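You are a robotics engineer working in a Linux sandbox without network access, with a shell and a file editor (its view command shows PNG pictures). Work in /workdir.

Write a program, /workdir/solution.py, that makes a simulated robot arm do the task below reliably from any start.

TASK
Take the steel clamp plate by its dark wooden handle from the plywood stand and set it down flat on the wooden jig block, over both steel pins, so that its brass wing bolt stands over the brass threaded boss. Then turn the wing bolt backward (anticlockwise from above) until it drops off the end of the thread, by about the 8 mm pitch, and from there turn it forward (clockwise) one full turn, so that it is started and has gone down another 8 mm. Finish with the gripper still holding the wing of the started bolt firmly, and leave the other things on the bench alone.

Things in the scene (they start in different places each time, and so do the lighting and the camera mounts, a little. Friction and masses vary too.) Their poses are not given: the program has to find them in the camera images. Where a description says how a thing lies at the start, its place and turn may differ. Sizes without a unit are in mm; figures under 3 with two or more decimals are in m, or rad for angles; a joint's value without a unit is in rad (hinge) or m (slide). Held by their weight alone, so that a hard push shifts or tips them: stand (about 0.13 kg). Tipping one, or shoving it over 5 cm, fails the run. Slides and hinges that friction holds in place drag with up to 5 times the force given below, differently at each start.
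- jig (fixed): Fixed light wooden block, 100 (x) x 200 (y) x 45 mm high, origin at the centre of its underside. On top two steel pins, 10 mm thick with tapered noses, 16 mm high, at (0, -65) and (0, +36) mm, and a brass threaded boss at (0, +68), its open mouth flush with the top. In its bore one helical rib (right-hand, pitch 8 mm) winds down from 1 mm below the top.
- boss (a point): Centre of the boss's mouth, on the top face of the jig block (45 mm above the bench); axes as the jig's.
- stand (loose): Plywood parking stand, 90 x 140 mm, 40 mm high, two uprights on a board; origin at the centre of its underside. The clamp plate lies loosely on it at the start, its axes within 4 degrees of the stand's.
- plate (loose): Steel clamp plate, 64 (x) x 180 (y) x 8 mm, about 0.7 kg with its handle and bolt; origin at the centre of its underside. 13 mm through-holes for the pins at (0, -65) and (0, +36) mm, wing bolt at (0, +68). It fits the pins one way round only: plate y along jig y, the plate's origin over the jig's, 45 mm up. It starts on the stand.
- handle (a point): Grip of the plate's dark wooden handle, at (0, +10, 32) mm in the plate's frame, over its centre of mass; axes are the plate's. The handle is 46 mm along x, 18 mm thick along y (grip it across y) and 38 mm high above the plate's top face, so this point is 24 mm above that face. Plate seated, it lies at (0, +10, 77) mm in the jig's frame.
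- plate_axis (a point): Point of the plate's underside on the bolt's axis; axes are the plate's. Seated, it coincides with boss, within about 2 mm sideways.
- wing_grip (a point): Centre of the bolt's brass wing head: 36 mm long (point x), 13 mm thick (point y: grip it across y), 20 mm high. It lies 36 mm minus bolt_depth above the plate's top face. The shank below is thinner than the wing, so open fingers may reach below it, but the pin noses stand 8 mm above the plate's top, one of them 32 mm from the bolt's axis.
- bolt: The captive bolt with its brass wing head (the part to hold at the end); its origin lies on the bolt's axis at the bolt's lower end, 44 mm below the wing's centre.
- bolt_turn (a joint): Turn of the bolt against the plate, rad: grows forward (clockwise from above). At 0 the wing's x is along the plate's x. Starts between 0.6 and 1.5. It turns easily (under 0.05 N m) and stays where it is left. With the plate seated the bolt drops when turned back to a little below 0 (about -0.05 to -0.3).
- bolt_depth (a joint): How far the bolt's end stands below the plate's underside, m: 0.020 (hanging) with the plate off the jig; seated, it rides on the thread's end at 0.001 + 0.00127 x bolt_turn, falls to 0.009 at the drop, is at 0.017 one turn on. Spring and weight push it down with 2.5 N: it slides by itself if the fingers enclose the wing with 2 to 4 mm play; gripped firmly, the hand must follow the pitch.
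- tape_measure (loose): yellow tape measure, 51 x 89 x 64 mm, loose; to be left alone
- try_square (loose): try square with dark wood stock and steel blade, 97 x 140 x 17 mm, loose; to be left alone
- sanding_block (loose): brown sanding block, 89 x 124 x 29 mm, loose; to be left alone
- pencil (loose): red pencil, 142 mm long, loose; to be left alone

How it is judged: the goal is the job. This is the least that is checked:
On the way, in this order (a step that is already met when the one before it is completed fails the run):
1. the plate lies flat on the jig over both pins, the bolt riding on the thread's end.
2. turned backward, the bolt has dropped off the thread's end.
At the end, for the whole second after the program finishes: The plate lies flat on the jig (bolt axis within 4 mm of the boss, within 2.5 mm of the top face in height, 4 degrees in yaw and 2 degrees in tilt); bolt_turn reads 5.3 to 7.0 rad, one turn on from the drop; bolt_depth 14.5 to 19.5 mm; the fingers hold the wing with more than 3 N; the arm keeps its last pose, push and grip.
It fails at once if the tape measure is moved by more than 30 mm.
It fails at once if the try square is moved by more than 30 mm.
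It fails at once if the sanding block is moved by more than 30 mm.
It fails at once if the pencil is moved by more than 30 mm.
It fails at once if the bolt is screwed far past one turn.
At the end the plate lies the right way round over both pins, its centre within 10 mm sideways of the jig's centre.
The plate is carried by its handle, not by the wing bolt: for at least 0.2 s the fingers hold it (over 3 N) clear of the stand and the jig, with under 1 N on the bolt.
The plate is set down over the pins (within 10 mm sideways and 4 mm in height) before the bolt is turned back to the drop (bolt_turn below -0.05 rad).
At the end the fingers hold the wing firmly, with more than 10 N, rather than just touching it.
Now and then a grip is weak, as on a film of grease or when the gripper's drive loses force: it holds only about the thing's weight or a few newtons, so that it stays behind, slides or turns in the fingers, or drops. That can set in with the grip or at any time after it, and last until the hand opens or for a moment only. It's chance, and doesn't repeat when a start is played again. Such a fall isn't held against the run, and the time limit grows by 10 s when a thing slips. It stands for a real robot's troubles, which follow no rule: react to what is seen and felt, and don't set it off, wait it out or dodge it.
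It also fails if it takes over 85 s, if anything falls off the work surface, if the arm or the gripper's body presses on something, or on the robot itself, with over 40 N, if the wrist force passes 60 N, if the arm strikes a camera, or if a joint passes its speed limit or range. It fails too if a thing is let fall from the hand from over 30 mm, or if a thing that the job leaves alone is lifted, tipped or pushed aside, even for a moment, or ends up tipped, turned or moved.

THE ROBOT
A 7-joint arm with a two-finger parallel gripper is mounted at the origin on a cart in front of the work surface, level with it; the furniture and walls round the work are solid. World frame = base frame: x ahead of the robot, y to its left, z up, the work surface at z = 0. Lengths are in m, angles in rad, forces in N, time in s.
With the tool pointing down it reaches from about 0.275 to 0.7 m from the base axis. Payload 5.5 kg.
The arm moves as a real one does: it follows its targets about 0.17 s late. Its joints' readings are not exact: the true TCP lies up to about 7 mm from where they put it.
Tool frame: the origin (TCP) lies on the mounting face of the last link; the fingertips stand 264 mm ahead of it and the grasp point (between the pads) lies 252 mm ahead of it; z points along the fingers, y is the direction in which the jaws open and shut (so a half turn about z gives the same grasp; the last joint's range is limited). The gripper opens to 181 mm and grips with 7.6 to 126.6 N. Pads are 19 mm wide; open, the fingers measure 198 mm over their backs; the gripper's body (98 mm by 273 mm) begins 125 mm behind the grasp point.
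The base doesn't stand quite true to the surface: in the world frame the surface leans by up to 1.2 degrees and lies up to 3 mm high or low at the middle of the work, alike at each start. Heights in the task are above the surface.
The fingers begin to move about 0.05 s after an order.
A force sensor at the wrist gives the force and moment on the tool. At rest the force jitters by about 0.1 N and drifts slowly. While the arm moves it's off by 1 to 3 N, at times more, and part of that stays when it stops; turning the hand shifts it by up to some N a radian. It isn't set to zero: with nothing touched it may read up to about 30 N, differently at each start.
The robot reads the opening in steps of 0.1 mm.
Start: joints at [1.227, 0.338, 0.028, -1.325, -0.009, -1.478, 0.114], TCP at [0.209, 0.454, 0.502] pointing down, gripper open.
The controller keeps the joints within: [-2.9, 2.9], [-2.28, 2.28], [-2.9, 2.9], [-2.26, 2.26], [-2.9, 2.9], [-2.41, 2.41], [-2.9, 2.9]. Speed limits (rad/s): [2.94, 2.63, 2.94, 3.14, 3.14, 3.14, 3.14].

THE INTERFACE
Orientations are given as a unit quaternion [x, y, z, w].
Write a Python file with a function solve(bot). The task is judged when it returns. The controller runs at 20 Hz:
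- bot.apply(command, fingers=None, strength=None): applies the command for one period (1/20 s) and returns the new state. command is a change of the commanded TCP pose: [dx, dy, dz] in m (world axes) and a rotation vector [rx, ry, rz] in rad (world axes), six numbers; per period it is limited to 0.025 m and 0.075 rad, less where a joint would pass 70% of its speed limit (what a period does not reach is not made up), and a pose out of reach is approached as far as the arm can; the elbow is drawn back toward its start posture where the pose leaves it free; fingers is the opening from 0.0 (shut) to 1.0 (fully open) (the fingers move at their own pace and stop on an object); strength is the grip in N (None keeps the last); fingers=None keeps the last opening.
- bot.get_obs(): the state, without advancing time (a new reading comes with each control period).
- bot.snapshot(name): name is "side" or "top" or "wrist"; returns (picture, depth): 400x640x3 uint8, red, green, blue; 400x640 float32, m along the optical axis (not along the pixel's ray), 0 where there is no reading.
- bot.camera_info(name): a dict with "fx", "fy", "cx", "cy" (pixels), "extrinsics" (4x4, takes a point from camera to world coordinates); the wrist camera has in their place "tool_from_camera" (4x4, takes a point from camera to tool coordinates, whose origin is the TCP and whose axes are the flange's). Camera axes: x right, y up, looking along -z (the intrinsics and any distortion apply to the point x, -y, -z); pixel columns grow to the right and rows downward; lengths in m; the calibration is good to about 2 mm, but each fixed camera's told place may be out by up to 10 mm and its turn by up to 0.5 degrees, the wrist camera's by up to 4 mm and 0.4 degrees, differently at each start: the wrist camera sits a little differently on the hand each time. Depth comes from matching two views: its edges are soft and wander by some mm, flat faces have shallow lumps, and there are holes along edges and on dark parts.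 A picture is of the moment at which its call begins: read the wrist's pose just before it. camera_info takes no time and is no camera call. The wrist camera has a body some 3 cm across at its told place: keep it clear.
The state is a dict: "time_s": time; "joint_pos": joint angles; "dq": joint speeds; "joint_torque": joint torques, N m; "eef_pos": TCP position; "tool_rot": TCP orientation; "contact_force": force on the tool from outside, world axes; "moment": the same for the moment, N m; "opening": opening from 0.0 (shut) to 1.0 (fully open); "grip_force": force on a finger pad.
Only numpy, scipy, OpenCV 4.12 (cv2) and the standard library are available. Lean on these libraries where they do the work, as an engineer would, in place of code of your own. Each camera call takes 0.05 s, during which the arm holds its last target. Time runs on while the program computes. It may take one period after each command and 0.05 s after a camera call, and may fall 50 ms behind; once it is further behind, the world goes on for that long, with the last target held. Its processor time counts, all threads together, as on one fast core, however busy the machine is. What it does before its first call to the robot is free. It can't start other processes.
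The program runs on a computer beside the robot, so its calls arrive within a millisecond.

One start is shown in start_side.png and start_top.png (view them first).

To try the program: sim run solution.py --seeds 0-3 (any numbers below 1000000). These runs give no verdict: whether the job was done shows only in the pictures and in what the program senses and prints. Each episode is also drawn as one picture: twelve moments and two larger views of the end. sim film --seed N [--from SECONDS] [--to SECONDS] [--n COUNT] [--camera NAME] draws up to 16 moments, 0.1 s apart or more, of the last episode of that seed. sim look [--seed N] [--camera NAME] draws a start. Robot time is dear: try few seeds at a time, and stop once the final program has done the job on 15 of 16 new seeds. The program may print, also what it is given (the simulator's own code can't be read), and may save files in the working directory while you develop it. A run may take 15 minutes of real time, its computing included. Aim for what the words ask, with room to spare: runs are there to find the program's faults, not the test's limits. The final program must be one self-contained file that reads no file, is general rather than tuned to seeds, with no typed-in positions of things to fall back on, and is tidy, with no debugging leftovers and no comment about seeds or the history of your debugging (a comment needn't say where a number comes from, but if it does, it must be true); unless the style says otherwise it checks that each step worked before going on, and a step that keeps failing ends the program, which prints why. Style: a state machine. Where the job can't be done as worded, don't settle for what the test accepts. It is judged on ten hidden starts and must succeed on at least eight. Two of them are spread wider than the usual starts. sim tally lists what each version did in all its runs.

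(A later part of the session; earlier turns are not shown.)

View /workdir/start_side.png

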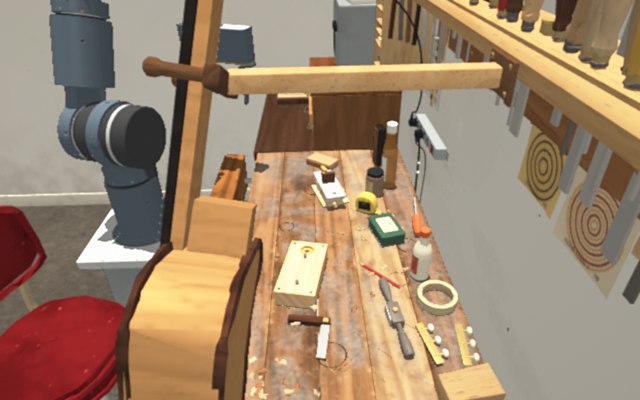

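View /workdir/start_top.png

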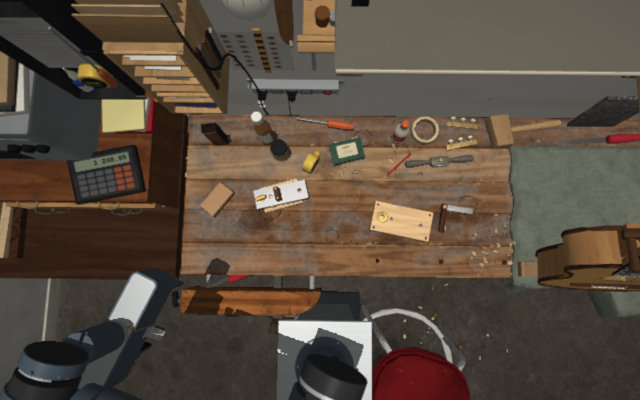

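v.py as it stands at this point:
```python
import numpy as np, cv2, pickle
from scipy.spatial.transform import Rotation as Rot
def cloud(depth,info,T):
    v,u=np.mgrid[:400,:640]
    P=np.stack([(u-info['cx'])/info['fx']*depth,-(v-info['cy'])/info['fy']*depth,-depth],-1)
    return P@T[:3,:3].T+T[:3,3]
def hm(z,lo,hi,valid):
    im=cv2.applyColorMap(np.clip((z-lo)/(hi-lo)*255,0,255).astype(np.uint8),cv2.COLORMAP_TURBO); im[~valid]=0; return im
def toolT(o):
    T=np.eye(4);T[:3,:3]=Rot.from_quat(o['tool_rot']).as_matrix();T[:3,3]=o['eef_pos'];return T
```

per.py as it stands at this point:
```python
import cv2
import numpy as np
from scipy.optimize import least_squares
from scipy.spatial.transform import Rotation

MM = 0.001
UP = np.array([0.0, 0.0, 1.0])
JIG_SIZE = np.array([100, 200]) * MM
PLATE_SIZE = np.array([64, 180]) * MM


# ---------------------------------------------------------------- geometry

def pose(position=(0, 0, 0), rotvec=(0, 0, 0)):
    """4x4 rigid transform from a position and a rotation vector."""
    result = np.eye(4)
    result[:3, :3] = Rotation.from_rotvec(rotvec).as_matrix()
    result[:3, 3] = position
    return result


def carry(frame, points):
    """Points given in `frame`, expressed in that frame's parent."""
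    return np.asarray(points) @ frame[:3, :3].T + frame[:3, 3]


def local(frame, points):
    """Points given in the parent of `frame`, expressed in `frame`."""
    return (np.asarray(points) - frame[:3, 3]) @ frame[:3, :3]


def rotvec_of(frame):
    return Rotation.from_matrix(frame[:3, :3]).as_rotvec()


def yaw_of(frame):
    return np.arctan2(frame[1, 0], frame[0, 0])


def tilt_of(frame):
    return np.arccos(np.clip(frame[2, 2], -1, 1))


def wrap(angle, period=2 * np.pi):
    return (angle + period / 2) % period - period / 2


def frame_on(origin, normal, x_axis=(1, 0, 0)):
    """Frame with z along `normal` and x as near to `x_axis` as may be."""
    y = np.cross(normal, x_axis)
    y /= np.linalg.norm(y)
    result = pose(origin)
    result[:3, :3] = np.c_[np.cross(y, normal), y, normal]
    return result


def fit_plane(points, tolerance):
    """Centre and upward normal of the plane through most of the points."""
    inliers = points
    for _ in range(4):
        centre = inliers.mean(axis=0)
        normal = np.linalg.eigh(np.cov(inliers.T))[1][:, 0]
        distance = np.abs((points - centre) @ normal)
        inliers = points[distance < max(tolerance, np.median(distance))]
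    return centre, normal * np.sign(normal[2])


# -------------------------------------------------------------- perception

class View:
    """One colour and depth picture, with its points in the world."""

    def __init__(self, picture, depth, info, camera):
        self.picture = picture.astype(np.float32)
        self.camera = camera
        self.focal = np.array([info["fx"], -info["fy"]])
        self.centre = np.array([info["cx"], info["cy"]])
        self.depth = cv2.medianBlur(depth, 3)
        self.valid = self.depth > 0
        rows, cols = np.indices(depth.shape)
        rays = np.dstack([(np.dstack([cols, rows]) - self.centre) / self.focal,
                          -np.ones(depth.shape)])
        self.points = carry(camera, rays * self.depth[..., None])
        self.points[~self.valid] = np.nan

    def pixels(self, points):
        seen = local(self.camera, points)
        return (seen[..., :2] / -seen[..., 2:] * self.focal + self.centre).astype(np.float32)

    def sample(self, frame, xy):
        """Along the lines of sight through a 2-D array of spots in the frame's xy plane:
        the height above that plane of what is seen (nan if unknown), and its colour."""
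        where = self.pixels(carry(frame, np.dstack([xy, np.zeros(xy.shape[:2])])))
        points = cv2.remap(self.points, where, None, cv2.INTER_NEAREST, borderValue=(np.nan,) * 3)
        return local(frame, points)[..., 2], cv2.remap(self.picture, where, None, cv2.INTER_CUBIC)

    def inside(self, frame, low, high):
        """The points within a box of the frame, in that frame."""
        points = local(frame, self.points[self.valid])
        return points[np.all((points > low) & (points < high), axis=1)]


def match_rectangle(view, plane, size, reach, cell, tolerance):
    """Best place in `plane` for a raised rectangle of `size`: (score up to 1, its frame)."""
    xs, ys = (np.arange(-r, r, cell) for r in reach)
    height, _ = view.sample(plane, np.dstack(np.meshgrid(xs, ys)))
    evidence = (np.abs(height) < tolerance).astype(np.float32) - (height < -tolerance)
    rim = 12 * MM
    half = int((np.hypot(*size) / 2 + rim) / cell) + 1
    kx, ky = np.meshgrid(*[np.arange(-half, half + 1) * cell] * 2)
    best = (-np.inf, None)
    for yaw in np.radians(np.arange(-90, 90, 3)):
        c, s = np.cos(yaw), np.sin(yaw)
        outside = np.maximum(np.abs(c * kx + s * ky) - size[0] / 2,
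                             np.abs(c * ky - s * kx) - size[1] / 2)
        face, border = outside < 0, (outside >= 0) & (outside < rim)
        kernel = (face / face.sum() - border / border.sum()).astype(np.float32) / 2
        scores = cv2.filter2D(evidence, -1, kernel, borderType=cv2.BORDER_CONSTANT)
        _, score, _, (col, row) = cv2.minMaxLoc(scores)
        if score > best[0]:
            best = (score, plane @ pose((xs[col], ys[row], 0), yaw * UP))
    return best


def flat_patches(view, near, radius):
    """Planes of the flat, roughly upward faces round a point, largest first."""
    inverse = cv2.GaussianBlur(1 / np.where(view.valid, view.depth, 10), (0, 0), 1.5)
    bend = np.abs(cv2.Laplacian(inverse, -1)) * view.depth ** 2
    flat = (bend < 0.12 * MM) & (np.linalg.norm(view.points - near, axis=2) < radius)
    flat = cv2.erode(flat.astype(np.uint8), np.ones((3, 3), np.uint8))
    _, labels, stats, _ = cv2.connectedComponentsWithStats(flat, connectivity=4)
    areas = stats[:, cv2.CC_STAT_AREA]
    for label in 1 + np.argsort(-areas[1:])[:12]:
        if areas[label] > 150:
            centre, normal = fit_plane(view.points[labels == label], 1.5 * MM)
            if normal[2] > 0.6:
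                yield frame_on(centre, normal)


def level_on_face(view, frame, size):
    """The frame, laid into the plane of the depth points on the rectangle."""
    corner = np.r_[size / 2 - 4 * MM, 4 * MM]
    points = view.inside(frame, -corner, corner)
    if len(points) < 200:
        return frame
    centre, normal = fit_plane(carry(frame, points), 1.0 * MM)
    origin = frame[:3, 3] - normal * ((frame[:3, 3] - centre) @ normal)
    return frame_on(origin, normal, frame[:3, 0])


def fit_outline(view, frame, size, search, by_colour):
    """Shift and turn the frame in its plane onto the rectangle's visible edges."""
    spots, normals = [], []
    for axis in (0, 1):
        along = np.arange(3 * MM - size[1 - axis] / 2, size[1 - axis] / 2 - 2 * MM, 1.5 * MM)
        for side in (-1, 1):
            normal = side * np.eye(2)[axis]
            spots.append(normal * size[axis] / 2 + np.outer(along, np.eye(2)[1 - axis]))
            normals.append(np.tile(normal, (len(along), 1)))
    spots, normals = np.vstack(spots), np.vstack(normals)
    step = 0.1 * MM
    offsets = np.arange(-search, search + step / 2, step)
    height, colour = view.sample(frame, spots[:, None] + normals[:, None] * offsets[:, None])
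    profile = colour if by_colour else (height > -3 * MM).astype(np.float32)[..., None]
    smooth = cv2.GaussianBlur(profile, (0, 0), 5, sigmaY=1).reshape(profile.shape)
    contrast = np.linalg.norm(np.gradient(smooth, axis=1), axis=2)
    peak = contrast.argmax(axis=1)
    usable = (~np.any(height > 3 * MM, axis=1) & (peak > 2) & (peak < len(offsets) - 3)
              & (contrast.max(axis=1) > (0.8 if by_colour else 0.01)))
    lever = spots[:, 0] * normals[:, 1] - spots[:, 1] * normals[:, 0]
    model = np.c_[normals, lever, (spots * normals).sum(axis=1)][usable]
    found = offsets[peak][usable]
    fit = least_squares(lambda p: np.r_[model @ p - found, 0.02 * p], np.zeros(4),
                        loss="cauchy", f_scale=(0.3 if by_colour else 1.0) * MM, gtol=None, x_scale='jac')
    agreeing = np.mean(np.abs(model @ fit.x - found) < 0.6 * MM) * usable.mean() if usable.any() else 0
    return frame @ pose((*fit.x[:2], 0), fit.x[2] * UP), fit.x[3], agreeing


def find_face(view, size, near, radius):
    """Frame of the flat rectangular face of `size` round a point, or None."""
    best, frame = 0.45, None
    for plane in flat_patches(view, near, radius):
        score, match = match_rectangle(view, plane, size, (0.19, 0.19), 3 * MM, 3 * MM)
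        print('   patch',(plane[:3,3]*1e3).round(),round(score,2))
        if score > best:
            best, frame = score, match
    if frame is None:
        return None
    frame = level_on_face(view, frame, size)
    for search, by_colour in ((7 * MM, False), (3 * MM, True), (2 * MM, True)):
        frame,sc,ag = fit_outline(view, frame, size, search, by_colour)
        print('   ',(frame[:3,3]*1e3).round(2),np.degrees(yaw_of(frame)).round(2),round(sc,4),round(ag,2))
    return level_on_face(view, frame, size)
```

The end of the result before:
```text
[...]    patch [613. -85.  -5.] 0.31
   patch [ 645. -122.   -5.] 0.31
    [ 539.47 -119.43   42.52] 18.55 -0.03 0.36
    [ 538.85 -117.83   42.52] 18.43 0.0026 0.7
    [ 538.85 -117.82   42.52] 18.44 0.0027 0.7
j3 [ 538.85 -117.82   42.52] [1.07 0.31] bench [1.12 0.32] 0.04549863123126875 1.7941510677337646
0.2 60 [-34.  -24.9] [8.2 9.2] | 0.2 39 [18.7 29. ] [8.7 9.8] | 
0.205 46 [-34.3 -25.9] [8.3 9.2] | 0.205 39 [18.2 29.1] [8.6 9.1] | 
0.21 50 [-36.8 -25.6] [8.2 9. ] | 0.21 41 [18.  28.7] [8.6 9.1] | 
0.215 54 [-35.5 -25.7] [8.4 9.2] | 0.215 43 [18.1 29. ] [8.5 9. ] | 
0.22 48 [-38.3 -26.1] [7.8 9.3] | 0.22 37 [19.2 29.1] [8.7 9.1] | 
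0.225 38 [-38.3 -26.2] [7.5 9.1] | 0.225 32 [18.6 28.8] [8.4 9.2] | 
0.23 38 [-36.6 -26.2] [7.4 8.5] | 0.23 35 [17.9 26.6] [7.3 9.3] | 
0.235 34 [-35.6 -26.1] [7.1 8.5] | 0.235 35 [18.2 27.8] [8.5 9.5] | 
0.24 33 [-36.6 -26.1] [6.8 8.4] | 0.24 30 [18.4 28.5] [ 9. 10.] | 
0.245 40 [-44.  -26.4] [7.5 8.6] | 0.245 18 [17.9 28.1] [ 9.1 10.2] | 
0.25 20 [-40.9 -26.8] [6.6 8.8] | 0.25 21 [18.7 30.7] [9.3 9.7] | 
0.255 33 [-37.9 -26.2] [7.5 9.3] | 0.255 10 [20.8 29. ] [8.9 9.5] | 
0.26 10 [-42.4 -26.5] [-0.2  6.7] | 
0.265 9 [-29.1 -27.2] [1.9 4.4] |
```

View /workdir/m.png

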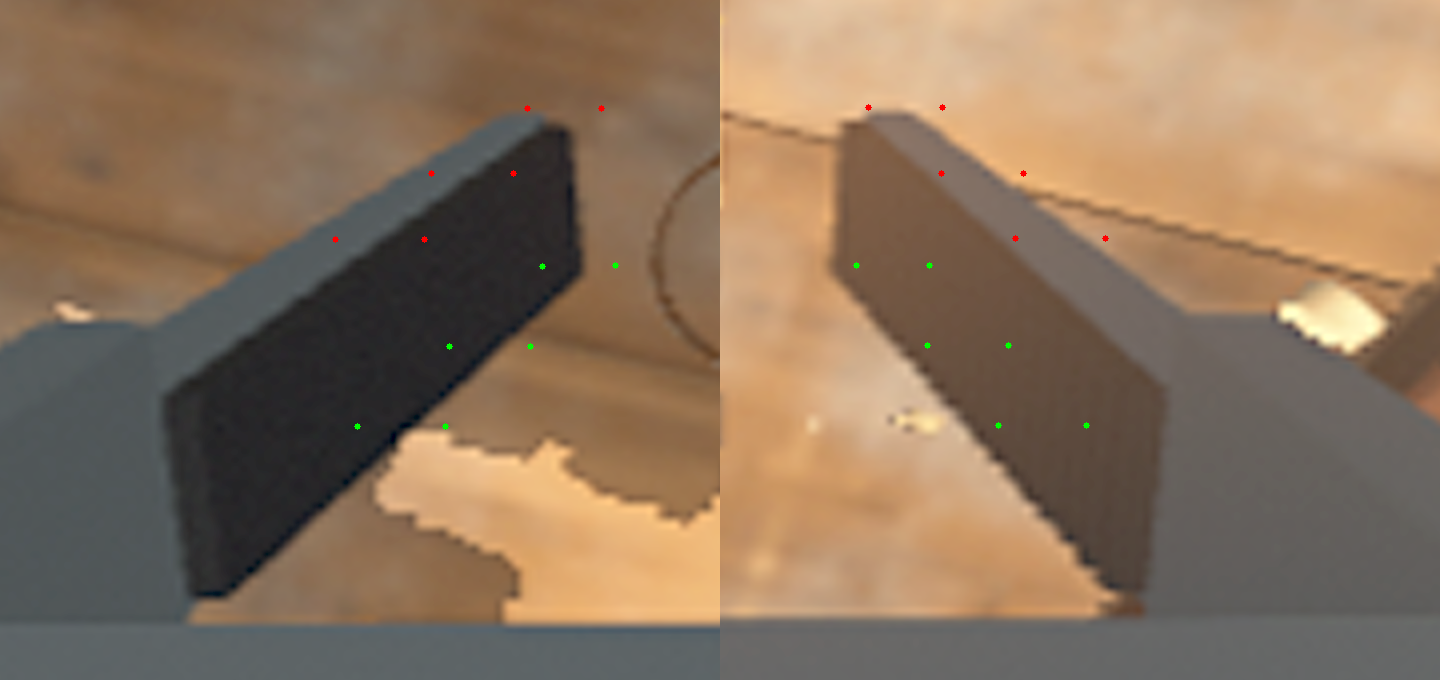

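```bash
cd /workdir; cat > solution.py <<'E'
"""Seat the clamp plate on its jig and start the wing bolt.

A state machine (see `Job`): every state checks its own result, and a setback leads to
that state's recovery.  The top camera says roughly where things are, the wrist camera
measures them, and the wrist force guards every move.

The frames of the jig and of the plate have their origin at the centre of the top face.
The hand frame has its origin between the fingertips, x as the tool's, and z pointing up
the fingers, so that it is parallel to the frame of a thing gripped from above.
"""
from collections import Counter
from enum import Enum, auto
from functools import lru_cache

import cv2
import numpy as np
from scipy.optimize import least_squares
from scipy.spatial.transform import Rotation

MM = 0.001
UP = np.array([0.0, 0.0, 1.0])

# The parts.
JIG_SIZE = (100 * MM, 200 * MM)
JIG_HEIGHT = 45 * MM
PIN_HEIGHT = 16 * MM
PLATE_SIZE = (64 * MM, 180 * MM)
PLATE_THICKNESS = 8 * MM
STAND_HEIGHT = 40 * MM
HANDLE_Y = 10 * MM
HANDLE_THICKNESS = 18 * MM
HANDLE_HEIGHT = 38 * MM
BOLT_Y = 68 * MM
BOLT_HANG = 20 * MM
WING_THICKNESS = 13 * MM
WING_TOP = 46 * MM              # above the plate's face, at a bolt depth of 0
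LEAD = 8 * MM / (2 * np.pi)     # descent per radian
RIDING_DEPTH = 1 * MM           # bolt depth at turn 0, before the drop
STARTED_DEPTH = 9 * MM          # bolt depth at turn 0, after the drop

# The robot.
PERIOD = 0.05
FULL_OPENING = 181 * MM
FINGERTIPS = 264 * MM
WORK_AREA = np.array([[0.28, -0.52], [0.76, 0.52]])     # the bench within reach

# How the job is done.
HANDLE_GRIP = 70.0              # N
WING_GRIP = 35.0                # N
HANDLE_OPENING = 38 * MM
SWING_OPENING = 48 * MM         # the fingers pass round the wing
WING_PLAY = 3.5 * MM
BACKLASH = 0.17                 # rad by which the wing trails the hand, with that play
TIP_CLEARANCE = 9 * MM          # fingertips above the plate's face, on the handle
LOOK_HEIGHT = 85 * MM           # fingertips above a face that is looked at
CARRY_HEIGHT = 14 * MM + PIN_HEIGHT + BOLT_HANG         # plate's underside above the jig
WRIST_RANGE = 2.3               # rad of the last joint that a stroke may use, either way
BUMP_FORCE = 22.0               # N
SEATING_FORCE = 13.0            # N, the plate's weight included
MAX_SETBACKS = 4                # of one state


class Setback(Exception):
    """A step did not work."""


# ------------------------------------------------------------------ geometry

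def pose(position=(0, 0, 0), rotvec=(0, 0, 0)):
    """4x4 rigid transform from a position and a rotation vector."""
    result = np.eye(4)
    result[:3, :3] = Rotation.from_rotvec(rotvec).as_matrix()
    result[:3, 3] = position
    return result


def to_parent(frame, points):
    return np.asarray(points) @ frame[:3, :3].T + frame[:3, 3]


def to_frame(frame, points):
    return (np.asarray(points) - frame[:3, 3]) @ frame[:3, :3]


def relative(frame, other):
    """`other` as seen from `frame`."""
    return np.linalg.inv(frame) @ other


def wrap(angle, period=2 * np.pi):
    return (angle + period / 2) % period - period / 2


def yaw_of(frame):
    return np.arctan2(frame[1, 0] - frame[0, 1], frame[0, 0] + frame[1, 1])


def tilt_of(frame):
    return np.arccos(np.clip(frame[2, 2], -1, 1))


def frame_of(coords):
    """Frame from coordinates (x, y, z, lean about x, lean about y, yaw)."""
    return pose(coords[:3], (coords[3], coords[4], 0)) @ pose(rotvec=coords[5] * UP)


def coords_of(frame, near_yaw):
    """Inverse of `frame_of`, with the yaw unwrapped to lie nearest to `near_yaw`."""
    lean = np.cross(UP, frame[:3, 2]) / np.sinc(tilt_of(frame) / np.pi)
    return np.r_[frame[:3, 3], lean[:2], near_yaw + wrap(yaw_of(frame) - near_yaw)]


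def frame_on(origin, normal, x_axis=(1, 0, 0)):
    """Frame with z along `normal` and x as near to `x_axis` as may be."""
    y_axis = np.cross(normal, x_axis)
    y_axis /= np.linalg.norm(y_axis)
    result = pose(origin)
    result[:3, :3] = np.c_[np.cross(y_axis, normal), y_axis, normal]
    return result


def fit_plane(points, tolerance):
    """Frame in the plane through most of the points, z upward."""
    inliers = points
    for _ in range(4):
        centre = inliers.mean(axis=0)
        normal = np.linalg.eigh(np.cov(inliers.T))[1][:, 0]
        distance = np.abs((points - centre) @ normal)
        inliers = points[distance <= max(tolerance, np.median(distance))]
    return frame_on(centre, np.copysign(1, normal[2]) * normal)


HALF_TURN = pose(rotvec=np.pi * UP)
HAND_IN_TOOL = pose(FINGERTIPS * UP, (np.pi, 0, 0))


# ---------------------------------------------------------------- perception

class View:
    """One colour and depth picture, with its points in the world."""

    def __init__(self, picture, depth, info, camera):
        self.picture = picture.astype(np.float32)
        self.camera = camera
        self.focal = np.array([info["fx"], -info["fy"]])
        self.centre = np.array([info["cx"], info["cy"]])
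        self.depth = cv2.medianBlur(depth, 3)
        self.valid = self.depth > 0
        rows, cols = np.indices(depth.shape, dtype=np.float32)
        to_ray = np.diag([*1 / self.focal, -1])
        to_ray[:2, 2] = -self.centre / self.focal
        scaled = cv2.merge([cols * self.depth, rows * self.depth, self.depth])
        self.points = cv2.transform(scaled, np.c_[camera[:3, :3] @ to_ray, camera[:3, 3]])
        self.points[~self.valid] = np.nan

    def sample(self, frame, xy):
        """Look through a 2-D array of spots in the frame's xy plane.

        Returns the height above that plane of what is seen (nan if unknown) and its colour.
        """
        spots = to_parent(relative(self.camera, frame), np.dstack([xy, np.zeros(xy.shape[:2])]))
        pixels = (spots[..., :2] / -spots[..., 2:] * self.focal + self.centre).astype(np.float32)
        points = cv2.remap(self.points, pixels, None, cv2.INTER_NEAREST, borderValue=(np.nan,) * 3)
        colour = cv2.remap(self.picture, pixels, None, cv2.INTER_LINEAR)
        return to_frame(frame, points)[..., 2], colour

    def inside(self, frame, centre, half):
        """The points within a box in the frame, in that frame's coordinates."""
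        points = cv2.transform(self.points, np.linalg.inv(frame)[:3])
        low, high = np.subtract(centre, half), np.add(centre, half)
        within = (cv2.inRange(points, low, high) > 0) & self.valid
        return points[within].astype(float)


@lru_cache
def rectangle_kernels(size, cell):
    """(yaw, kernel) pairs that reward a rectangle's face and penalise its surround."""
    rim = 12 * MM
    half = int((np.hypot(*size) / 2 + rim) / cell) + 1
    x, y = np.meshgrid(*[np.arange(-half, half + 1) * cell] * 2)
    kernels = []
    for yaw in np.radians(np.arange(-90, 90, 4)):
        c, s = np.cos(yaw), np.sin(yaw)
        outside = np.maximum(np.abs(c * x + s * y) - size[0] / 2,
                             np.abs(c * y - s * x) - size[1] / 2)
        face, surround = outside < 0, (outside >= 0) & (outside < rim)
        kernels.append((yaw, np.float32(face / face.sum() - surround / surround.sum()) / 2))
    return kernels


def match_rectangle(view, plane, size, reach, tolerance):
    """Best place in the plane for a raised rectangle: its score (up to 1) and frame."""
    cell = 4 * MM
    xs, ys = (np.arange(-r, r, cell) for r in reach)
    height, _ = view.sample(plane, np.dstack(np.meshgrid(xs, ys)))
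    evidence = np.float32(np.abs(height) < tolerance) - (height < -tolerance)
    matches = []
    for yaw, kernel in rectangle_kernels(size, cell):
        scores = cv2.filter2D(evidence, -1, kernel, borderType=cv2.BORDER_CONSTANT)
        _, score, _, (col, row) = cv2.minMaxLoc(scores)
        matches.append((score, xs[col], ys[row], yaw))
    score, x, y, yaw = max(matches)
    return score, plane @ pose((x, y, 0), yaw * UP)


def raised_planes(view, near, radius):
    """Planes of the flat upward faces above the bench round a point, largest first."""
    nearness = cv2.GaussianBlur(1 / np.where(view.valid, view.depth, 10), (0, 0), 1.5)
    bend = np.abs(cv2.Laplacian(nearness, -1)) * view.depth ** 2
    distance = np.linalg.norm(view.points[..., :2] - np.float32(near[:2]), axis=2)
    low = (distance < radius + 0.1) & (np.abs(view.points[..., 2]) < 18 * MM)
    if low.sum() < 1000:
        return
    bench = fit_plane(view.points[low][::20].astype(float), 1.5 * MM)
    height = cv2.transform(view.points, np.linalg.inv(bench)[2:3])
    flat = (bend < 0.12 * MM) & (distance < radius) & (height > 4 * MM) & (height < 0.16)
    flat = cv2.erode(np.uint8(flat), np.ones((3, 3), np.uint8))
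    _, labels, stats, _ = cv2.connectedComponentsWithStats(flat, connectivity=4)
    areas = stats[1:, cv2.CC_STAT_AREA]
    for index in np.argsort(-areas)[:8]:
        if areas[index] > 100:
            plane = fit_plane(view.points[labels == index + 1].astype(float), 1.0 * MM)
            if tilt_of(plane) < 0.9:
                yield plane


def level_on_face(view, frame, size):
    """The frame, laid into the plane of the depth points on its rectangle."""
    points = view.inside(frame, (0, 0, 0), np.r_[np.divide(size, 2) - 5 * MM, 4 * MM])
    if len(points) < 200:
        return frame
    plane = frame @ fit_plane(points, 1.0 * MM)
    origin = to_parent(plane, to_frame(plane, frame[:3, 3]) * (1, 1, 0))
    return frame_on(origin, plane[:3, 2], frame[:3, 0])


def depth_cue(height, colour):
    return np.float32(height > -3 * MM)[..., None]


def colour_cue(height, colour):
    return colour / (colour.mean(axis=(1, 2), keepdims=True) + 1)


def hue_cue(height, colour):
    """Tells grey steel from wood, in light and in shadow alike."""
    return 6 * colour / (colour.sum(axis=2, keepdims=True) + 1)


def fit_outline(view, frame, size, thickness, cue, search):
    """Shift and turn the frame in its plane onto the outline of a slab.

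    Returns the frame and the share of the outline that bears it out.
    """
    spots, normals = [], []
    for axis in (0, 1):
        extent = size[1 - axis] / 2 - 3 * MM
        along = np.outer(np.arange(-extent, extent, 1.5 * MM), np.eye(2)[1 - axis])
        for normal in (np.eye(2)[axis], -np.eye(2)[axis]):
            spots.append(along + normal * size[axis] / 2)
            normals.append(np.tile(normal, (len(along), 1)))
    spots, normals = np.vstack(spots), np.vstack(normals)
    eye = to_frame(frame, view.camera[:3, 3])
    side_face = np.maximum(0, ((eye[:2] - spots) * normals).sum(axis=1))
    spots += normals * side_face[:, None] * thickness / (eye[2] + thickness)

    offsets = np.arange(-search, search, 0.1 * MM)
    height, colour = view.sample(frame, spots[:, None] + normals[:, None] * offsets[:, None])
    profiles = cue(height, colour)
    profiles = cv2.GaussianBlur(profiles, (0, 0), 5, sigmaY=1).reshape(profiles.shape)
    contrast = np.linalg.norm(np.gradient(profiles, axis=1), axis=2)
    peak = contrast.argmax(axis=1)
    usable = (~np.any(height > 4 * MM, axis=1) & (contrast.max(axis=1) > 0.006)
              & (peak > 3) & (peak < len(offsets) - 4))
    if usable.sum() < 20:
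        return frame, 0.0

    lever = spots[:, 0] * normals[:, 1] - spots[:, 1] * normals[:, 0]
    model, found = np.c_[normals, lever][usable], offsets[peak][usable] / MM
    fit = least_squares(lambda p: np.r_[model @ p - found, 0.01 * p], np.zeros(3),
                        loss="cauchy", f_scale=search / MM / 5, x_scale="jac")
    support = np.sum(np.abs(model @ fit.x - found) < 0.8) / len(spots)
    x, y, yaw = fit.x * MM
    return frame @ pose((x, y, 0), yaw * UP), support


def find_slabs(view, near, radius, size, thickness, cue):
    """Frames of the top faces of that size round a point; they may be a half turn out."""
    for plane in raised_planes(view, near, radius):
        score, frame = match_rectangle(view, plane, size, (0.19, 0.19), 3 * MM)
        if score < 0.4:
            continue
        frame = level_on_face(view, frame, size)
        for edge_cue, search in ((depth_cue, 8 * MM), (cue, 3.5 * MM), (cue, 2 * MM)):
            frame, support = fit_outline(view, frame, size, thickness, edge_cue, search)
        if support > 0.35:
            yield level_on_face(view, frame, size)


def find_jig(view, near):
    """The jig's frame, with y toward the hollow of the boss."""
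    for face in find_slabs(view, near, 0.12, JIG_SIZE, JIG_HEIGHT, colour_cue):
        for frame in (face, face @ HALF_TURN):
            hollow = view.inside(frame, (0, BOLT_Y, -23 * MM), (14 * MM, 14 * MM, 20 * MM))
            if len(hollow) > 40:
                return frame
    raise Setback("the jig is not to be seen from the wrist")


def find_plate(view, near, radius):
    """The plate's frame, with y toward the wing."""
    for face in find_slabs(view, near, radius, PLATE_SIZE, PLATE_THICKNESS, hue_cue):
        for frame in (face, face @ HALF_TURN):
            handle = view.inside(frame, (0, HANDLE_Y, HANDLE_HEIGHT), (23 * MM, 7 * MM, 5 * MM))
            wing = view.inside(frame, (0, BOLT_Y, 35 * MM), (15 * MM, 15 * MM, 16 * MM))
            if len(handle) > 40 and len(wing) > 40:
                return frame
    raise Setback("the plate is not to be seen, handle up, from the wrist")


def bolt_depth(view, axis):
    """The bolt's depth, from the top of its wing. `axis` is on the plate's face."""
    points = view.inside(axis, (0, 0, 35 * MM), (3.5 * MM, 3.5 * MM, 16 * MM))
    if len(points) < 8:
        raise Setback("the wing is not to be seen")
    return WING_TOP - np.median(points[:, 2])


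def bolt_turn(view, axis, depth, expected):
    """The bolt's turn nearest to the one expected; the fingers must be clear of the wing."""
    points = view.inside(axis, (0, 0, WING_TOP - depth), (20 * MM, 20 * MM, 4 * MM))[:, :2]
    points = points[np.linalg.norm(points, axis=1) < 19 * MM]
    if len(points) < 60:
        raise Setback("too little of the wing is to be seen")
    x, y = np.linalg.eigh(np.cov(points.T))[1][:, 1]
    return expected + wrap(-np.arctan2(y, x) - expected, np.pi)


# -------------------------------------------------------------------- motion

class Hand:
    """The arm, gripper and wrist camera. Targets are coordinates as in `frame_of`."""

    def __init__(self, bot):
        self.bot = bot
        self.state = bot.get_obs()
        self.target = coords_of(self.frame, 0.0)
        self.info = bot.camera_info("wrist")
        self.camera = relative(HAND_IN_TOOL, np.array(self.info["tool_from_camera"]))
        self.fingers = self.strength = None
        self.tare()

    @property
    def frame(self):
        turn = Rotation.from_quat(self.state["tool_rot"]).as_rotvec()
        return pose(self.state["eef_pos"], turn) @ HAND_IN_TOOL

    @property
    def coords(self):
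        return coords_of(self.frame, self.target[5])

    @property
    def gap(self):
        return self.state["opening"] * FULL_OPENING

    @property
    def force(self):
        return self.state["contact_force"] - self.force_zero

    @property
    def torque(self):
        return self.state["moment"][2] - self.torque_zero

    @property
    def neutral_yaw(self):
        """The yaw at which the last joint is in the middle of its range."""
        return self.coords[5] + self.state["joint_pos"][6]

    def tare(self):
        self.force_zero = np.array(self.state["contact_force"])
        self.torque_zero = self.state["moment"][2]

    def step(self, change=0.0):
        """Change the target and let one period pass."""
        before = frame_of(self.target) @ np.linalg.inv(HAND_IN_TOOL)
        self.target = self.target + change
        after = frame_of(self.target) @ np.linalg.inv(HAND_IN_TOOL)
        turn = Rotation.from_matrix(after[:3, :3] @ before[:3, :3].T).as_rotvec()
        self.state = self.bot.apply(np.r_[after[:3, 3] - before[:3, 3], turn],
                                    fingers=self.fingers, strength=self.strength)

    def give_way(self, threshold):
        """The change of target that relieves a sideways force above the threshold."""
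        force = self.force[:2]
        size = np.linalg.norm(force)
        distance = np.clip((size - threshold) * 0.03 * MM, 0, 0.4 * MM)
        return np.r_[force * distance / max(size, threshold), np.zeros(4)]

    def changes_to(self, goal, speed, turn_speed):
        """Changes of target, one a period, along a straight line with soft ends."""
        change = goal - self.target
        duration = max(np.linalg.norm(change[:3]) / speed, np.linalg.norm(change[3:]) / turn_speed)
        shares = np.convolve(np.ones(int(duration / PERIOD) + 1), np.hanning(9)[1:-1])
        return np.outer(shares / shares.sum(), change)

    def move(self, goal, speed=0.25, turn_speed=1.35, watch=None):
        """Move through free space; `watch` is called after every period."""
        self.tare()
        for change in self.changes_to(goal, speed, turn_speed):
            self.step(change)
            if np.linalg.norm(self.force) > BUMP_FORCE:
                self.back_off(change)
                raise Setback("the hand ran into something")
            if watch:
                watch()

    def back_off(self, change):
        """Take the target back to a little behind where the hand is."""
        retreat = np.r_[change[:3] / max(np.linalg.norm(change[:3]), 1e-9), 0, 0, 0] * 2 * MM
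        correction = self.coords - retreat - self.target
        for _ in range(4):
            self.step(correction / 4)

    def rise_to(self, height):
        if self.target[2] < height:
            self.move(np.r_[self.target[:2], height, self.target[3:]], speed=0.15)

    def settle(self, tolerance=1.0 * MM):
        """Wait for the arm to catch up with its target."""
        for _ in range(20):
            self.step()
            error = self.coords - self.target
            if np.linalg.norm(error[:3]) < tolerance and np.linalg.norm(error[3:]) < 0.01:
                return
        if np.linalg.norm(error[:3]) > 6 * MM or np.linalg.norm(error[3:]) > 0.05:
            self.target = self.coords
            raise Setback("the arm does not reach its target")

    def order_fingers(self, gap, strength=None):
        self.fingers, self.strength = gap / FULL_OPENING, strength or self.strength

    def work_fingers(self, gap, strength=None):
        """Order an opening and wait until the fingers stand still."""
        self.order_fingers(gap, strength)
        self.tare()
        gaps = []
        while len(gaps) < 5 or (np.ptp(gaps[-3:]) > 0.35 * MM and len(gaps) < 40):
            self.step(self.give_way(5.0))
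            gaps.append(self.gap)

    def holds(self, thickness, force):
        return abs(self.gap - thickness) < 3 * MM and self.state["grip_force"] > force

    def look(self):
        self.state = self.bot.get_obs()
        return View(*self.bot.snapshot("wrist"), self.info, self.frame @ self.camera)


# ------------------------------------------------------------------- the job

class State(Enum):
    SURVEY = auto()
    MEASURE_JIG = auto()
    FIND_PLATE = auto()
    GRASP_HANDLE = auto()
    LIFT = auto()
    CARRY = auto()
    SEAT = auto()
    LET_GO = auto()
    SEARCH = auto()
    ENCLOSE_WING = auto()
    TURN_BACK = auto()
    TURN_FORWARD = auto()
    HOLD_WING = auto()
    CLEAR_WING = auto()
    DONE = auto()


class Job:
    """Each state is the method of its name: it returns the next state or raises Setback."""

    RECOVERY = {
        State.SURVEY: State.SURVEY,
        State.MEASURE_JIG: State.MEASURE_JIG,
        State.FIND_PLATE: State.SEARCH,
        State.GRASP_HANDLE: State.LET_GO,
        State.LIFT: State.LET_GO,
        State.CARRY: State.LET_GO,
        State.SEAT: State.CARRY,
        State.LET_GO: State.LET_GO,
        State.SEARCH: State.SEARCH,
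        State.ENCLOSE_WING: State.CLEAR_WING,
        State.TURN_BACK: State.CLEAR_WING,
        State.TURN_FORWARD: State.CLEAR_WING,
        State.HOLD_WING: State.ENCLOSE_WING,
        State.CLEAR_WING: State.CLEAR_WING,
    }

    def __init__(self, bot):
        self.bot = bot
        self.hand = Hand(bot)
        self.jig = None         # frames, as last seen
        self.plate = None
        self.in_hand = None     # the plate's frame in the hand's, while it is held
        self.turn = None        # the bolt's turn and depth
        self.depth = None
        self.drop_turn = None   # the turn at which the bolt dropped
        self.wing_yaw = None    # the hand's yaw that fits the wing at turn 0

    def run(self):
        state, setbacks = State.SURVEY, Counter()
        while state is not State.DONE:
            try:
                state = getattr(self, state.name.lower())()
            except Setback as why:
                setbacks[state] += 1
                self.report(f"{state.name}: {why}")
                if setbacks[state] >= MAX_SETBACKS:
                    self.report(f"giving up, as {state.name} keeps failing")
                    return
                state = self.RECOVERY[state]

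    def report(self, text):
        print(f"{self.hand.state['time_s']:5.1f} s  {text}")

    def over(self, frame, y=0.0, height=0.0):
        """Hand coordinates over a point of the frame's y axis, parallel to the frame."""
        return coords_of(frame @ pose((0, y, height)), self.hand.neutral_yaw)

    # Finding things

    def survey(self):
        """Find the jig and the plate roughly, as raised rectangles in the top picture."""
        info = self.bot.camera_info("top")
        view = View(*self.bot.snapshot("top"), info, np.array(info["extrinsics"]))
        centre, reach = WORK_AREA.mean(axis=0), np.ptp(WORK_AREA, axis=0) / 2
        bench = fit_plane(view.inside(np.eye(4), (*centre, 0), (*reach, 25 * MM))[::5], 4 * MM)
        found = []
        for size, height in ((JIG_SIZE, JIG_HEIGHT), (PLATE_SIZE, STAND_HEIGHT + PLATE_THICKNESS)):
            plane = frame_on(np.r_[centre, bench[2, 3] + height], bench[:3, 2])
            score, frame = match_rectangle(view, plane, size, reach, 13 * MM)
            if score < 0.5:
                raise Setback("the jig and the plate are not both to be seen from above")
            found.append(frame)
        self.jig, self.plate = found
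        return State.MEASURE_JIG

    def measure_jig(self):
        """Look at the jig before and after a half turn of the hand.

        An error in the camera's mount shows with opposite signs in the two looks, so the
        mean is the jig's frame, and the difference corrects the mount.
        """
        hand = self.hand
        hand.order_fingers(FULL_OPENING)
        goal = self.over(self.jig, height=0.125)
        goal[5] = np.pi / 2 + wrap(goal[5], np.pi)
        sights, hands = [], []
        for turn in (0.0, -np.pi):
            hand.move(goal + np.r_[np.zeros(5), turn], speed=0.3)
            hand.settle(2 * MM)
            sights.append(find_jig(hand.look(), self.jig[:3, 3]))
            hands.append(hand.frame)
        first, second = (relative(h, s) for h, s in zip(hands, sights))

        def correction(p):
            return pose((p[0], p[1], 0), (p[2], p[3], 0))

        def mismatch(p):
            error = relative(hands[0] @ correction(p) @ first, hands[1] @ correction(p) @ second)
            return np.r_[error[:2, 3], error[:2, 2]] / MM

        mount = least_squares(mismatch, np.zeros(4)).x
        if np.linalg.norm(mount[:2]) > 9 * MM or abs(yaw_of(relative(*sights))) > 0.02:
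            raise Setback("the two looks at the jig disagree")
        hand.camera = correction(mount) @ hand.camera
        self.jig = hands[0] @ correction(mount) @ first @ pose(
            rotvec=yaw_of(relative(*sights)) / 2 * UP)
        return State.FIND_PLATE

    def find_plate(self):
        """Look at the plate from close above, and decide what it needs next."""
        hand = self.hand
        goal = np.r_[self.plate[:3, 3] + LOOK_HEIGHT * UP, 0, 0, wrap(yaw_of(self.plate), np.pi)]
        goal[:2] -= 25 * MM * frame_of(goal)[:2, 0]
        goal[2] = max(goal[2], self.jig[2, 3] + LOOK_HEIGHT)
        hand.order_fingers(FULL_OPENING / 2)
        hand.move(goal)
        hand.settle(2 * MM)
        view = hand.look()
        self.plate = find_plate(view, self.plate[:3, 3], 0.16)
        if not self.is_seated():
            return State.GRASP_HANDLE
        self.read_bolt(view, expected=1.0 if self.turn is None else self.turn)
        return State.ENCLOSE_WING

    def search(self):
        """The plate is not where it was expected: look round from higher up."""
        hand = self.hand
        hand.order_fingers(FULL_OPENING)
        hand.rise_to(0.2)
        hand.move(np.r_[hand.target[:2], hand.target[2] + 20 * MM, 0, 0,
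                        wrap(hand.target[5] + 0.6, np.pi)])
        hand.settle(2 * MM)
        self.plate = find_plate(hand.look(), hand.target[:3], 0.3)
        return State.FIND_PLATE

    def is_seated(self):
        error = relative(self.jig @ pose(PLATE_THICKNESS * UP), self.plate)
        return (np.linalg.norm(error[:2, 3]) < 5 * MM and abs(error[2, 3]) < 2.5 * MM
                and abs(yaw_of(error)) < 0.07 and tilt_of(error) < 0.025)

    # Moving the plate

    def grasp_handle(self):
        hand = self.hand
        if tilt_of(self.plate) > 0.7:
            raise Setback("the plate lies too steeply to be gripped")
        hand.order_fingers(HANDLE_OPENING, HANDLE_GRIP)
        hand.move(self.over(self.plate, HANDLE_Y, HANDLE_HEIGHT + 15 * MM), speed=0.15)
        hand.settle(2 * MM)
        hand.move(self.over(self.plate, HANDLE_Y, TIP_CLEARANCE), speed=0.06)
        hand.settle()
        hand.work_fingers(0.0)
        if not hand.holds(HANDLE_THICKNESS, HANDLE_GRIP / 2):
            raise Setback("no firm grip on the handle")
        self.in_hand = relative(hand.frame, self.plate)
        return State.LIFT

    def lift(self):
        """Lift the plate a little, see that it has come along, and lift it to carry."""
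        hand = self.hand
        hand.move(hand.target + np.r_[12 * MM * UP, 0, 0, 0], speed=0.04, watch=self.check_grip)
        hand.settle(3 * MM)
        if self.measure_slip() > 4 * MM:
            raise Setback("the plate stays behind in the fingers")
        clear = max(self.plate[2, 3] + BOLT_HANG, self.carry_frame()[2, 3])
        hand.move(hand.target + np.r_[(clear - self.plate[2, 3]) * UP, 0, 0, 0],
                  speed=0.12, watch=self.check_grip)
        return State.CARRY

    def carry(self):
        """Bring the plate over the pins and see how it hangs there."""
        hand = self.hand
        self.check_grip()
        goal = self.hand_for(self.carry_frame())
        hand.rise_to(goal[2] - 5 * MM)
        hand.move(goal, speed=0.2, turn_speed=0.8, watch=self.check_grip)
        hand.settle(2 * MM)
        self.measure_slip()
        return State.SEAT

    def seat(self):
        """Lower the plate until it is borne, giving way to the noses of the pins."""
        hand = self.hand
        above_pins = self.jig @ pose((PLATE_THICKNESS + PIN_HEIGHT + 5 * MM) * UP)
        hand.move(self.hand_for(above_pins), speed=0.06, watch=self.check_grip)
        hand.settle()
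        seated = self.hand_for(self.jig @ pose(PLATE_THICKNESS * UP))
        gap = self.lower_until_borne(seated[2] - 4 * MM, -self.jig[:3, 2]) - seated[2]
        if gap > 3 * MM:
            raise Setback(f"the plate stops {gap / MM:.0f} mm above the jig")
        self.plate = hand.frame @ self.in_hand
        self.in_hand = None
        return State.LET_GO

    def let_go(self):
        """Open the hand and withdraw it, setting the plate down first if it still hangs."""
        hand = self.hand
        if self.in_hand is not None:
            if hand.gap > HANDLE_THICKNESS / 2:
                self.lower_until_borne(self.jig[2, 3] - JIG_HEIGHT + 15 * MM, -UP, speed=0.02)
            self.plate = hand.frame @ self.in_hand
            self.plate[2, 3] = min(self.plate[2, 3], self.jig[2, 3] + PLATE_THICKNESS)
            self.in_hand = None
        hand.work_fingers(HANDLE_OPENING)
        hand.move(hand.target + np.r_[45 * MM * hand.frame[:3, 2], 0, 0, 0], speed=0.12)
        return State.FIND_PLATE

    def carry_frame(self):
        return self.jig @ pose((PLATE_THICKNESS + CARRY_HEIGHT) * UP)

    def hand_for(self, plate):
        """Hand coordinates that put the held plate at that frame."""
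        return self.over(plate @ np.linalg.inv(self.in_hand))

    def check_grip(self):
        if self.hand.gap < HANDLE_THICKNESS - 4 * MM:
            raise Setback("the plate has slipped out of the fingers")

    def measure_slip(self):
        """See how the plate lies in the hand; returns how far it has moved there."""
        view = self.hand.look()
        before = self.hand.frame @ self.in_hand
        self.plate = find_plate(view, before[:3, 3], 0.12)
        self.in_hand = relative(self.hand.frame, self.plate)
        return np.linalg.norm(relative(before, self.plate)[:3, 3])

    def lower_until_borne(self, lowest, direction, speed=0.012):
        """Go down until something bears the plate, or to `lowest`; returns the height."""
        hand = self.hand
        hand.tare()
        descent = np.r_[direction * speed * PERIOD, 0, 0, 0]
        while hand.target[2] > lowest and hand.force[2] < SEATING_FORCE:
            hand.step(descent + hand.give_way(3.0))
        height = hand.coords[2]
        hand.step(np.r_[max(height - hand.target[2], 0) * UP, 0, 0, 0])
        return height

    # Starting the bolt

    def enclose_wing(self):
        """Put the fingers round the wing with play, the last joint ready for a stroke."""
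        hand = self.hand
        goal = self.over(self.bolt_axis())
        first_joint_angle = 1.2 if self.drop_turn is None else WRIST_RANGE - np.pi / 2 - 0.3
        aim = hand.neutral_yaw - first_joint_angle
        self.wing_yaw = aim + wrap(goal[5] - self.turn - aim, np.pi) + self.turn
        hand.work_fingers(SWING_OPENING, WING_GRIP)
        if np.linalg.norm(to_frame(self.bolt_axis(), frame_of(hand.target)[:3, 3])[:2]) > 6 * MM:
            hand.move(self.at_wing(self.turn, WING_TOP + 12 * MM), speed=0.15)
            hand.settle(2 * MM)
        hand.move(self.at_wing(self.turn, self.tip_height(self.depth) + 3 * MM), speed=0.06)
        hand.settle()
        self.read_bolt(hand.look(), self.turn)
        hand.work_fingers(WING_THICKNESS + WING_PLAY)
        if abs(hand.gap - WING_THICKNESS - WING_PLAY) > 1.5 * MM:
            raise Setback("the fingers do not close round the wing")
        if self.drop_turn is None:
            return State.TURN_BACK
        return State.HOLD_WING if self.turn_left() < 2 * BACKLASH else State.TURN_FORWARD

    def turn_back(self):
        """Turn backward, in small steps near the thread's end, until the wing is seen to drop."""
        hand = self.hand
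        height = self.tip_height(STARTED_DEPTH)
        hand.tare()
        self.turn_wing(min(self.turn, 0.15) - BACKLASH, height, 0.9)
        while self.hand_turn() > -0.65 - BACKLASH:
            self.screw(np.r_[np.zeros(5), 0.03])
            self.depth = bolt_depth(hand.look(), self.bolt_axis())
            self.turn = self.hand_turn() + BACKLASH
            if self.depth > STARTED_DEPTH - 2.5 * MM:
                self.drop_turn = self.turn
                self.report(f"the bolt dropped at {self.turn:.2f} rad, to {self.depth / MM:.1f} mm")
                return State.TURN_FORWARD
        raise Setback("the bolt does not drop")

    def turn_forward(self):
        """One stroke forward, as far as the last joint allows, following the pitch."""
        hand = self.hand
        room = WRIST_RANGE - hand.state["joint_pos"][6]
        last_stroke = self.drop_turn + 2 * np.pi <= self.hand_turn() + room + BACKLASH
        end = self.drop_turn + 2 * np.pi if last_stroke else self.hand_turn() + room
        hand.tare()
        self.turn_wing(end, self.tip_height(STARTED_DEPTH + LEAD * end), 1.1)
        hand.settle(3 * MM)
        self.turn = self.hand_turn() - BACKLASH
        self.depth = bolt_depth(hand.look(), self.bolt_axis())
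        self.check_started()
        return State.HOLD_WING if last_stroke else State.ENCLOSE_WING

    def hold_wing(self):
        """Grip the wing firmly, and see that the bolt is where one turn puts it."""
        hand = self.hand
        hand.work_fingers(0.0, WING_GRIP)
        for _ in range(8):
            hand.step(hand.give_way(4.0))
        self.turn = self.hand_turn()
        self.depth = bolt_depth(hand.look(), self.bolt_axis())
        self.check_started()
        hand.step()
        if not hand.holds(WING_THICKNESS, WING_GRIP / 2):
            raise Setback("no firm grip on the wing")
        self.report(f"done: bolt at {self.turn:.2f} rad and {self.depth / MM:.1f} mm, "
                    f"held with {hand.state['grip_force']:.0f} N")
        return State.DONE

    def clear_wing(self):
        """Take the hand off the wing, to look at the plate and the bolt afresh."""
        hand = self.hand
        hand.work_fingers(SWING_OPENING)
        hand.rise_to(self.plate[2, 3] + WING_TOP + 15 * MM)
        return State.FIND_PLATE

    def bolt_axis(self):
        """Frame on the seated plate's face at the bolt, upright as the jig is."""
        origin = to_parent(self.plate, (0, BOLT_Y, 0))
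        return frame_on(origin, self.jig[:3, 2], self.plate[:3, 0])

    def read_bolt(self, view, expected):
        self.depth = bolt_depth(view, self.bolt_axis())
        self.turn = bolt_turn(view, self.bolt_axis(), self.depth, expected)

    def check_started(self):
        if abs(self.depth - STARTED_DEPTH - LEAD * self.turn) > 2.5 * MM:
            raise Setback(f"the bolt does not follow the thread: {self.depth / MM:.1f} mm deep "
                          f"at {self.turn:.2f} rad")

    def turn_left(self):
        return self.drop_turn + 2 * np.pi - self.turn

    def hand_turn(self):
        """The bolt's turn at which the wing would be square to the fingers."""
        return self.wing_yaw - self.hand.coords[5]

    @staticmethod
    def tip_height(depth):
        """Height of the fingertips above the plate that covers the wing and clears the pin."""
        return max(WING_TOP - depth - 19 * MM, 13 * MM)

    def at_wing(self, turn, height):
        return np.r_[self.over(self.bolt_axis(), height=height)[:5], self.wing_yaw - turn]

    def turn_wing(self, turn, height, turn_speed):
        goal = self.at_wing(turn, height)
        for change in self.hand.changes_to(goal, 0.02, turn_speed):
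            self.screw(change)

    def screw(self, change):
        """One period of turning the wing, giving way sideways and stopping at a jam."""
        hand = self.hand
        hand.step(change + hand.give_way(7.0))
        if abs(hand.torque) > 0.8 or np.linalg.norm(hand.force) > 1.5 * BUMP_FORCE:
            self.turn = self.hand_turn()
            hand.back_off(change)
            raise Setback("the bolt jams")


def solve(bot):
    cv2.setNumThreads(1)
    Job(bot).run()
E
cat > harness.txt <<'E'

# ---- development harness: records everything ----
import pickle, os, traceback
np.set_printoptions(suppress=True, linewidth=200, precision=2)
class Rec:
    def __init__(s, bot): s.b=bot; s.L=[]; s.S=[]; s.state=None; s.t0=0; s.mem={}
    def apply(s, c, fingers=None, strength=None):
        fingers, strength = FAULT(s, fingers, strength)
        o=s.b.apply(c, fingers=fingers, strength=strength)
        s.L.append(dict(o, st=s.state, target=s.job.hand.target.copy())); return o
    def get_obs(s): return s.b.get_obs()
    def camera_info(s,n): return s.b.camera_info(n)
    def snapshot(s,n):
        o=s.b.get_obs(); r=s.b.snapshot(n)
        s.S.append(dict(name=n,im=r[0],d=r[1],o=o,st=s.state,info=s.b.camera_info(n),cam=s.job.hand.camera.copy(),plate=s.job.plate,jig=s.job.jig)); return r
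def FAULT(s,f,g): return f,g
def solve(bot):
    cv2.setNumThreads(1)
    r=Rec(bot); job=Job(r); r.job=job; cam0=job.hand.camera.copy()
    def c(f): 
        if f is None: return None
        return (coords_of(f,0)*[1e3,1e3,1e3,57.3,57.3,57.3]).round(1)
    def wrapst(name,fn):
        def g():
            r.state=name; r.t0=job.hand.state['time_s']; n0=len(r.L); f0=job.hand.state['contact_force']
            try: return fn()
            finally:
                F=np.array([o['contact_force']-f0 for o in r.L[n0:]] or [[0,0,0]])
                x=''
                if name=='measure_jig': x=f'jig {c(job.jig)} mount {c(job.hand.camera@np.linalg.inv(cam0))}'
                elif name in('find_plate','search'): x=f'plate {c(job.plate)} rel {c(relative(job.jig,job.plate))}'
                elif job.in_hand is not None: x=f'inhand {c(job.in_hand)}'
                if job.turn is not None: x+=f' turn {job.turn:.2f} depth {job.depth*1e3:.1f}'
                s=job.hand.state
                if VERBOSE: print(f"   [{s['time_s']:5.1f}] {name} dF {np.abs(F).max(0).round(0)} gap {job.hand.gap*1e3:.1f} g {s['grip_force']:.0f} q7 {s['joint_pos'][6]:.2f} {x}")
        return g
    for st in State:
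        if st is not State.DONE: setattr(job,st.name.lower(),wrapst(st.name.lower(),getattr(job,st.name.lower())))
    try: job.run()
    except Exception: print(traceback.format_exc())
    fn='d/r%03d_%d.pkl'%(len(os.listdir('d')),int(abs(r.L[0]['contact_force'][0])*100) if r.L else 0); print('   ',fn)
    pickle.dump(dict(L=r.L,S=r.S),open(fn,'wb'))
VERBOSE=True
E
cat > t2.py <<'E'
from solution import *
from v import toolT
import pickle,time
cv2.setNumThreads(1)
np.set_printoptions(suppress=True,linewidth=200,precision=2)
D=pickle.load(open('d/g1.pkl','rb'))
for k in ['p0','p1','p2','p3','j0','j1','j2','j3']:
    im,d,info,o=D[k]; t=time.process_time()
    V=View(im,d,info,toolT(o)@info['tool_from_camera']); t1=time.process_time()
    try:
        f=find_plate(V,np.array([.534,.28,.047]),.16) if k[0]=='p' else find_jig(V,np.array([.534,-.117,.047]))
    except Setback as e: print(k,e); continue
    print(k,coords_of(f,0)*[1e3,1e3,1e3,57.3,57.3,57.3],round(t1-t,3),round(time.process_time()-t,3))
    if k[0]=='p':
        ax=f@pose((0,BOLT_Y,0)); dd=bolt_depth(V,ax); print('   ',dd,bolt_turn(V,ax,dd,1), len(V.inside(f,(0,.01,.038),(.023,.007,.005))), np.median(V.inside(f,(0,.01,.038),(.01,.004,.005))[:,2]))
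E
python3 t2.py
```

```text
p0 [539.36 272.53  42.29  -0.53   1.14 -15.69] 0.064 0.389
    0.019967760801315307 0.8900353533824181 287 0.03788272477686405
p1 [539.36 272.44  42.29  -0.52   1.16 -15.54] 0.014 0.239
    0.020194946698844432 0.8185467263700907 469 0.038066549226641655
p2 [539.08 272.86  42.35  -0.52   1.22 -15.71] 0.003 0.25
    0.020539700895547866 0.8460852994739438 570 0.03794370964169502
p3 [539.71 272.5   42.32  -0.52   1.12 -15.74] 0.004 0.292
    0.020292906001210212 0.8001534667584806 421 0.03797224909067154
j0 [ 533.18 -118.19   42.57   -0.4     1.22   18.44] 0.004 0.34
j1 [ 535.24 -117.28   42.55   -0.38    1.23   18.47] 0.027 0.357
j2 [ 533.62 -120.53   42.63   -0.59    1.23   18.57] 0.003 0.318
j3 [ 541.25 -124.89   42.52   -0.3     1.08   18.4 ] 0.003 0.306
```

```bash
cd /workdir; python3 - <<'E'
s=open('solution.py').read()
s=s.replace('''        for edge_cue, search in ((depth_cue, 8 * MM), (cue, 3.5 * MM), (cue, 2 * MM)):
            frame, support = fit_outline(view, frame, size, thickness, edge_cue, search)
''','''        for search in (12 * MM, 5 * MM):
            frame, _ = fit_outline(view, frame, size, 0.0, depth_cue, search)
        for search in (3 * MM, 2 * MM):
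            frame, support = fit_outline(view, frame, size, thickness, cue, search)
''')
s=s.replace("JIG_SIZE, JIG_HEIGHT, colour_cue","JIG_SIZE, 0.0, colour_cue")
s=s.replace('''    fit = least_squares(lambda p: np.r_[model @ p - found, 0.01 * p], np.zeros(3),
                        loss="cauchy", f_scale=search / MM / 5, x_scale="jac")
''','''
    def misses(p):
        return np.r_[model @ p - found, 0.01 * p]

    fit = least_squares(misses, np.zeros(3), loss="soft_l1", f_scale=0.3, x_scale="jac")
    fit = least_squares(misses, fit.x, loss="cauchy", f_scale=search / MM / 5, x_scale="jac")
''')
open('solution.py','w').write(s)
E
python3 t2.py
```

```text
p0 [539.36 272.53  42.29  -0.53   1.14 -15.68] 0.078 0.479
    0.019967760801315307 0.8901561044551292 287 0.03788272477686405
p1 [539.36 272.44  42.29  -0.52   1.16 -15.54] 0.006 0.356
    0.020194946698844432 0.8186001102097227 469 0.038066549226641655
p2 [539.09 272.86  42.34  -0.52   1.22 -15.71] 0.005 0.318
    0.020539700895547866 0.8460597664948977 571 0.03794370964169502
p3 [539.7  272.49  42.32  -0.52   1.12 -15.73] 0.004 0.317
    0.02031344538927078 0.8001981198934862 421 0.03797229751944542
j0 [ 535.24 -117.49   42.52   -0.4     1.25   18.46] 0.004 0.343
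j1 [ 535.28 -117.27   42.55   -0.38    1.23   18.45] 0.004 0.325
j2 [ 533.62 -120.53   42.63   -0.59    1.23   18.57] 0.004 0.326
j3 [ 538.98 -118.06   42.52   -0.31    1.07   18.39] 0.004 0.334
```

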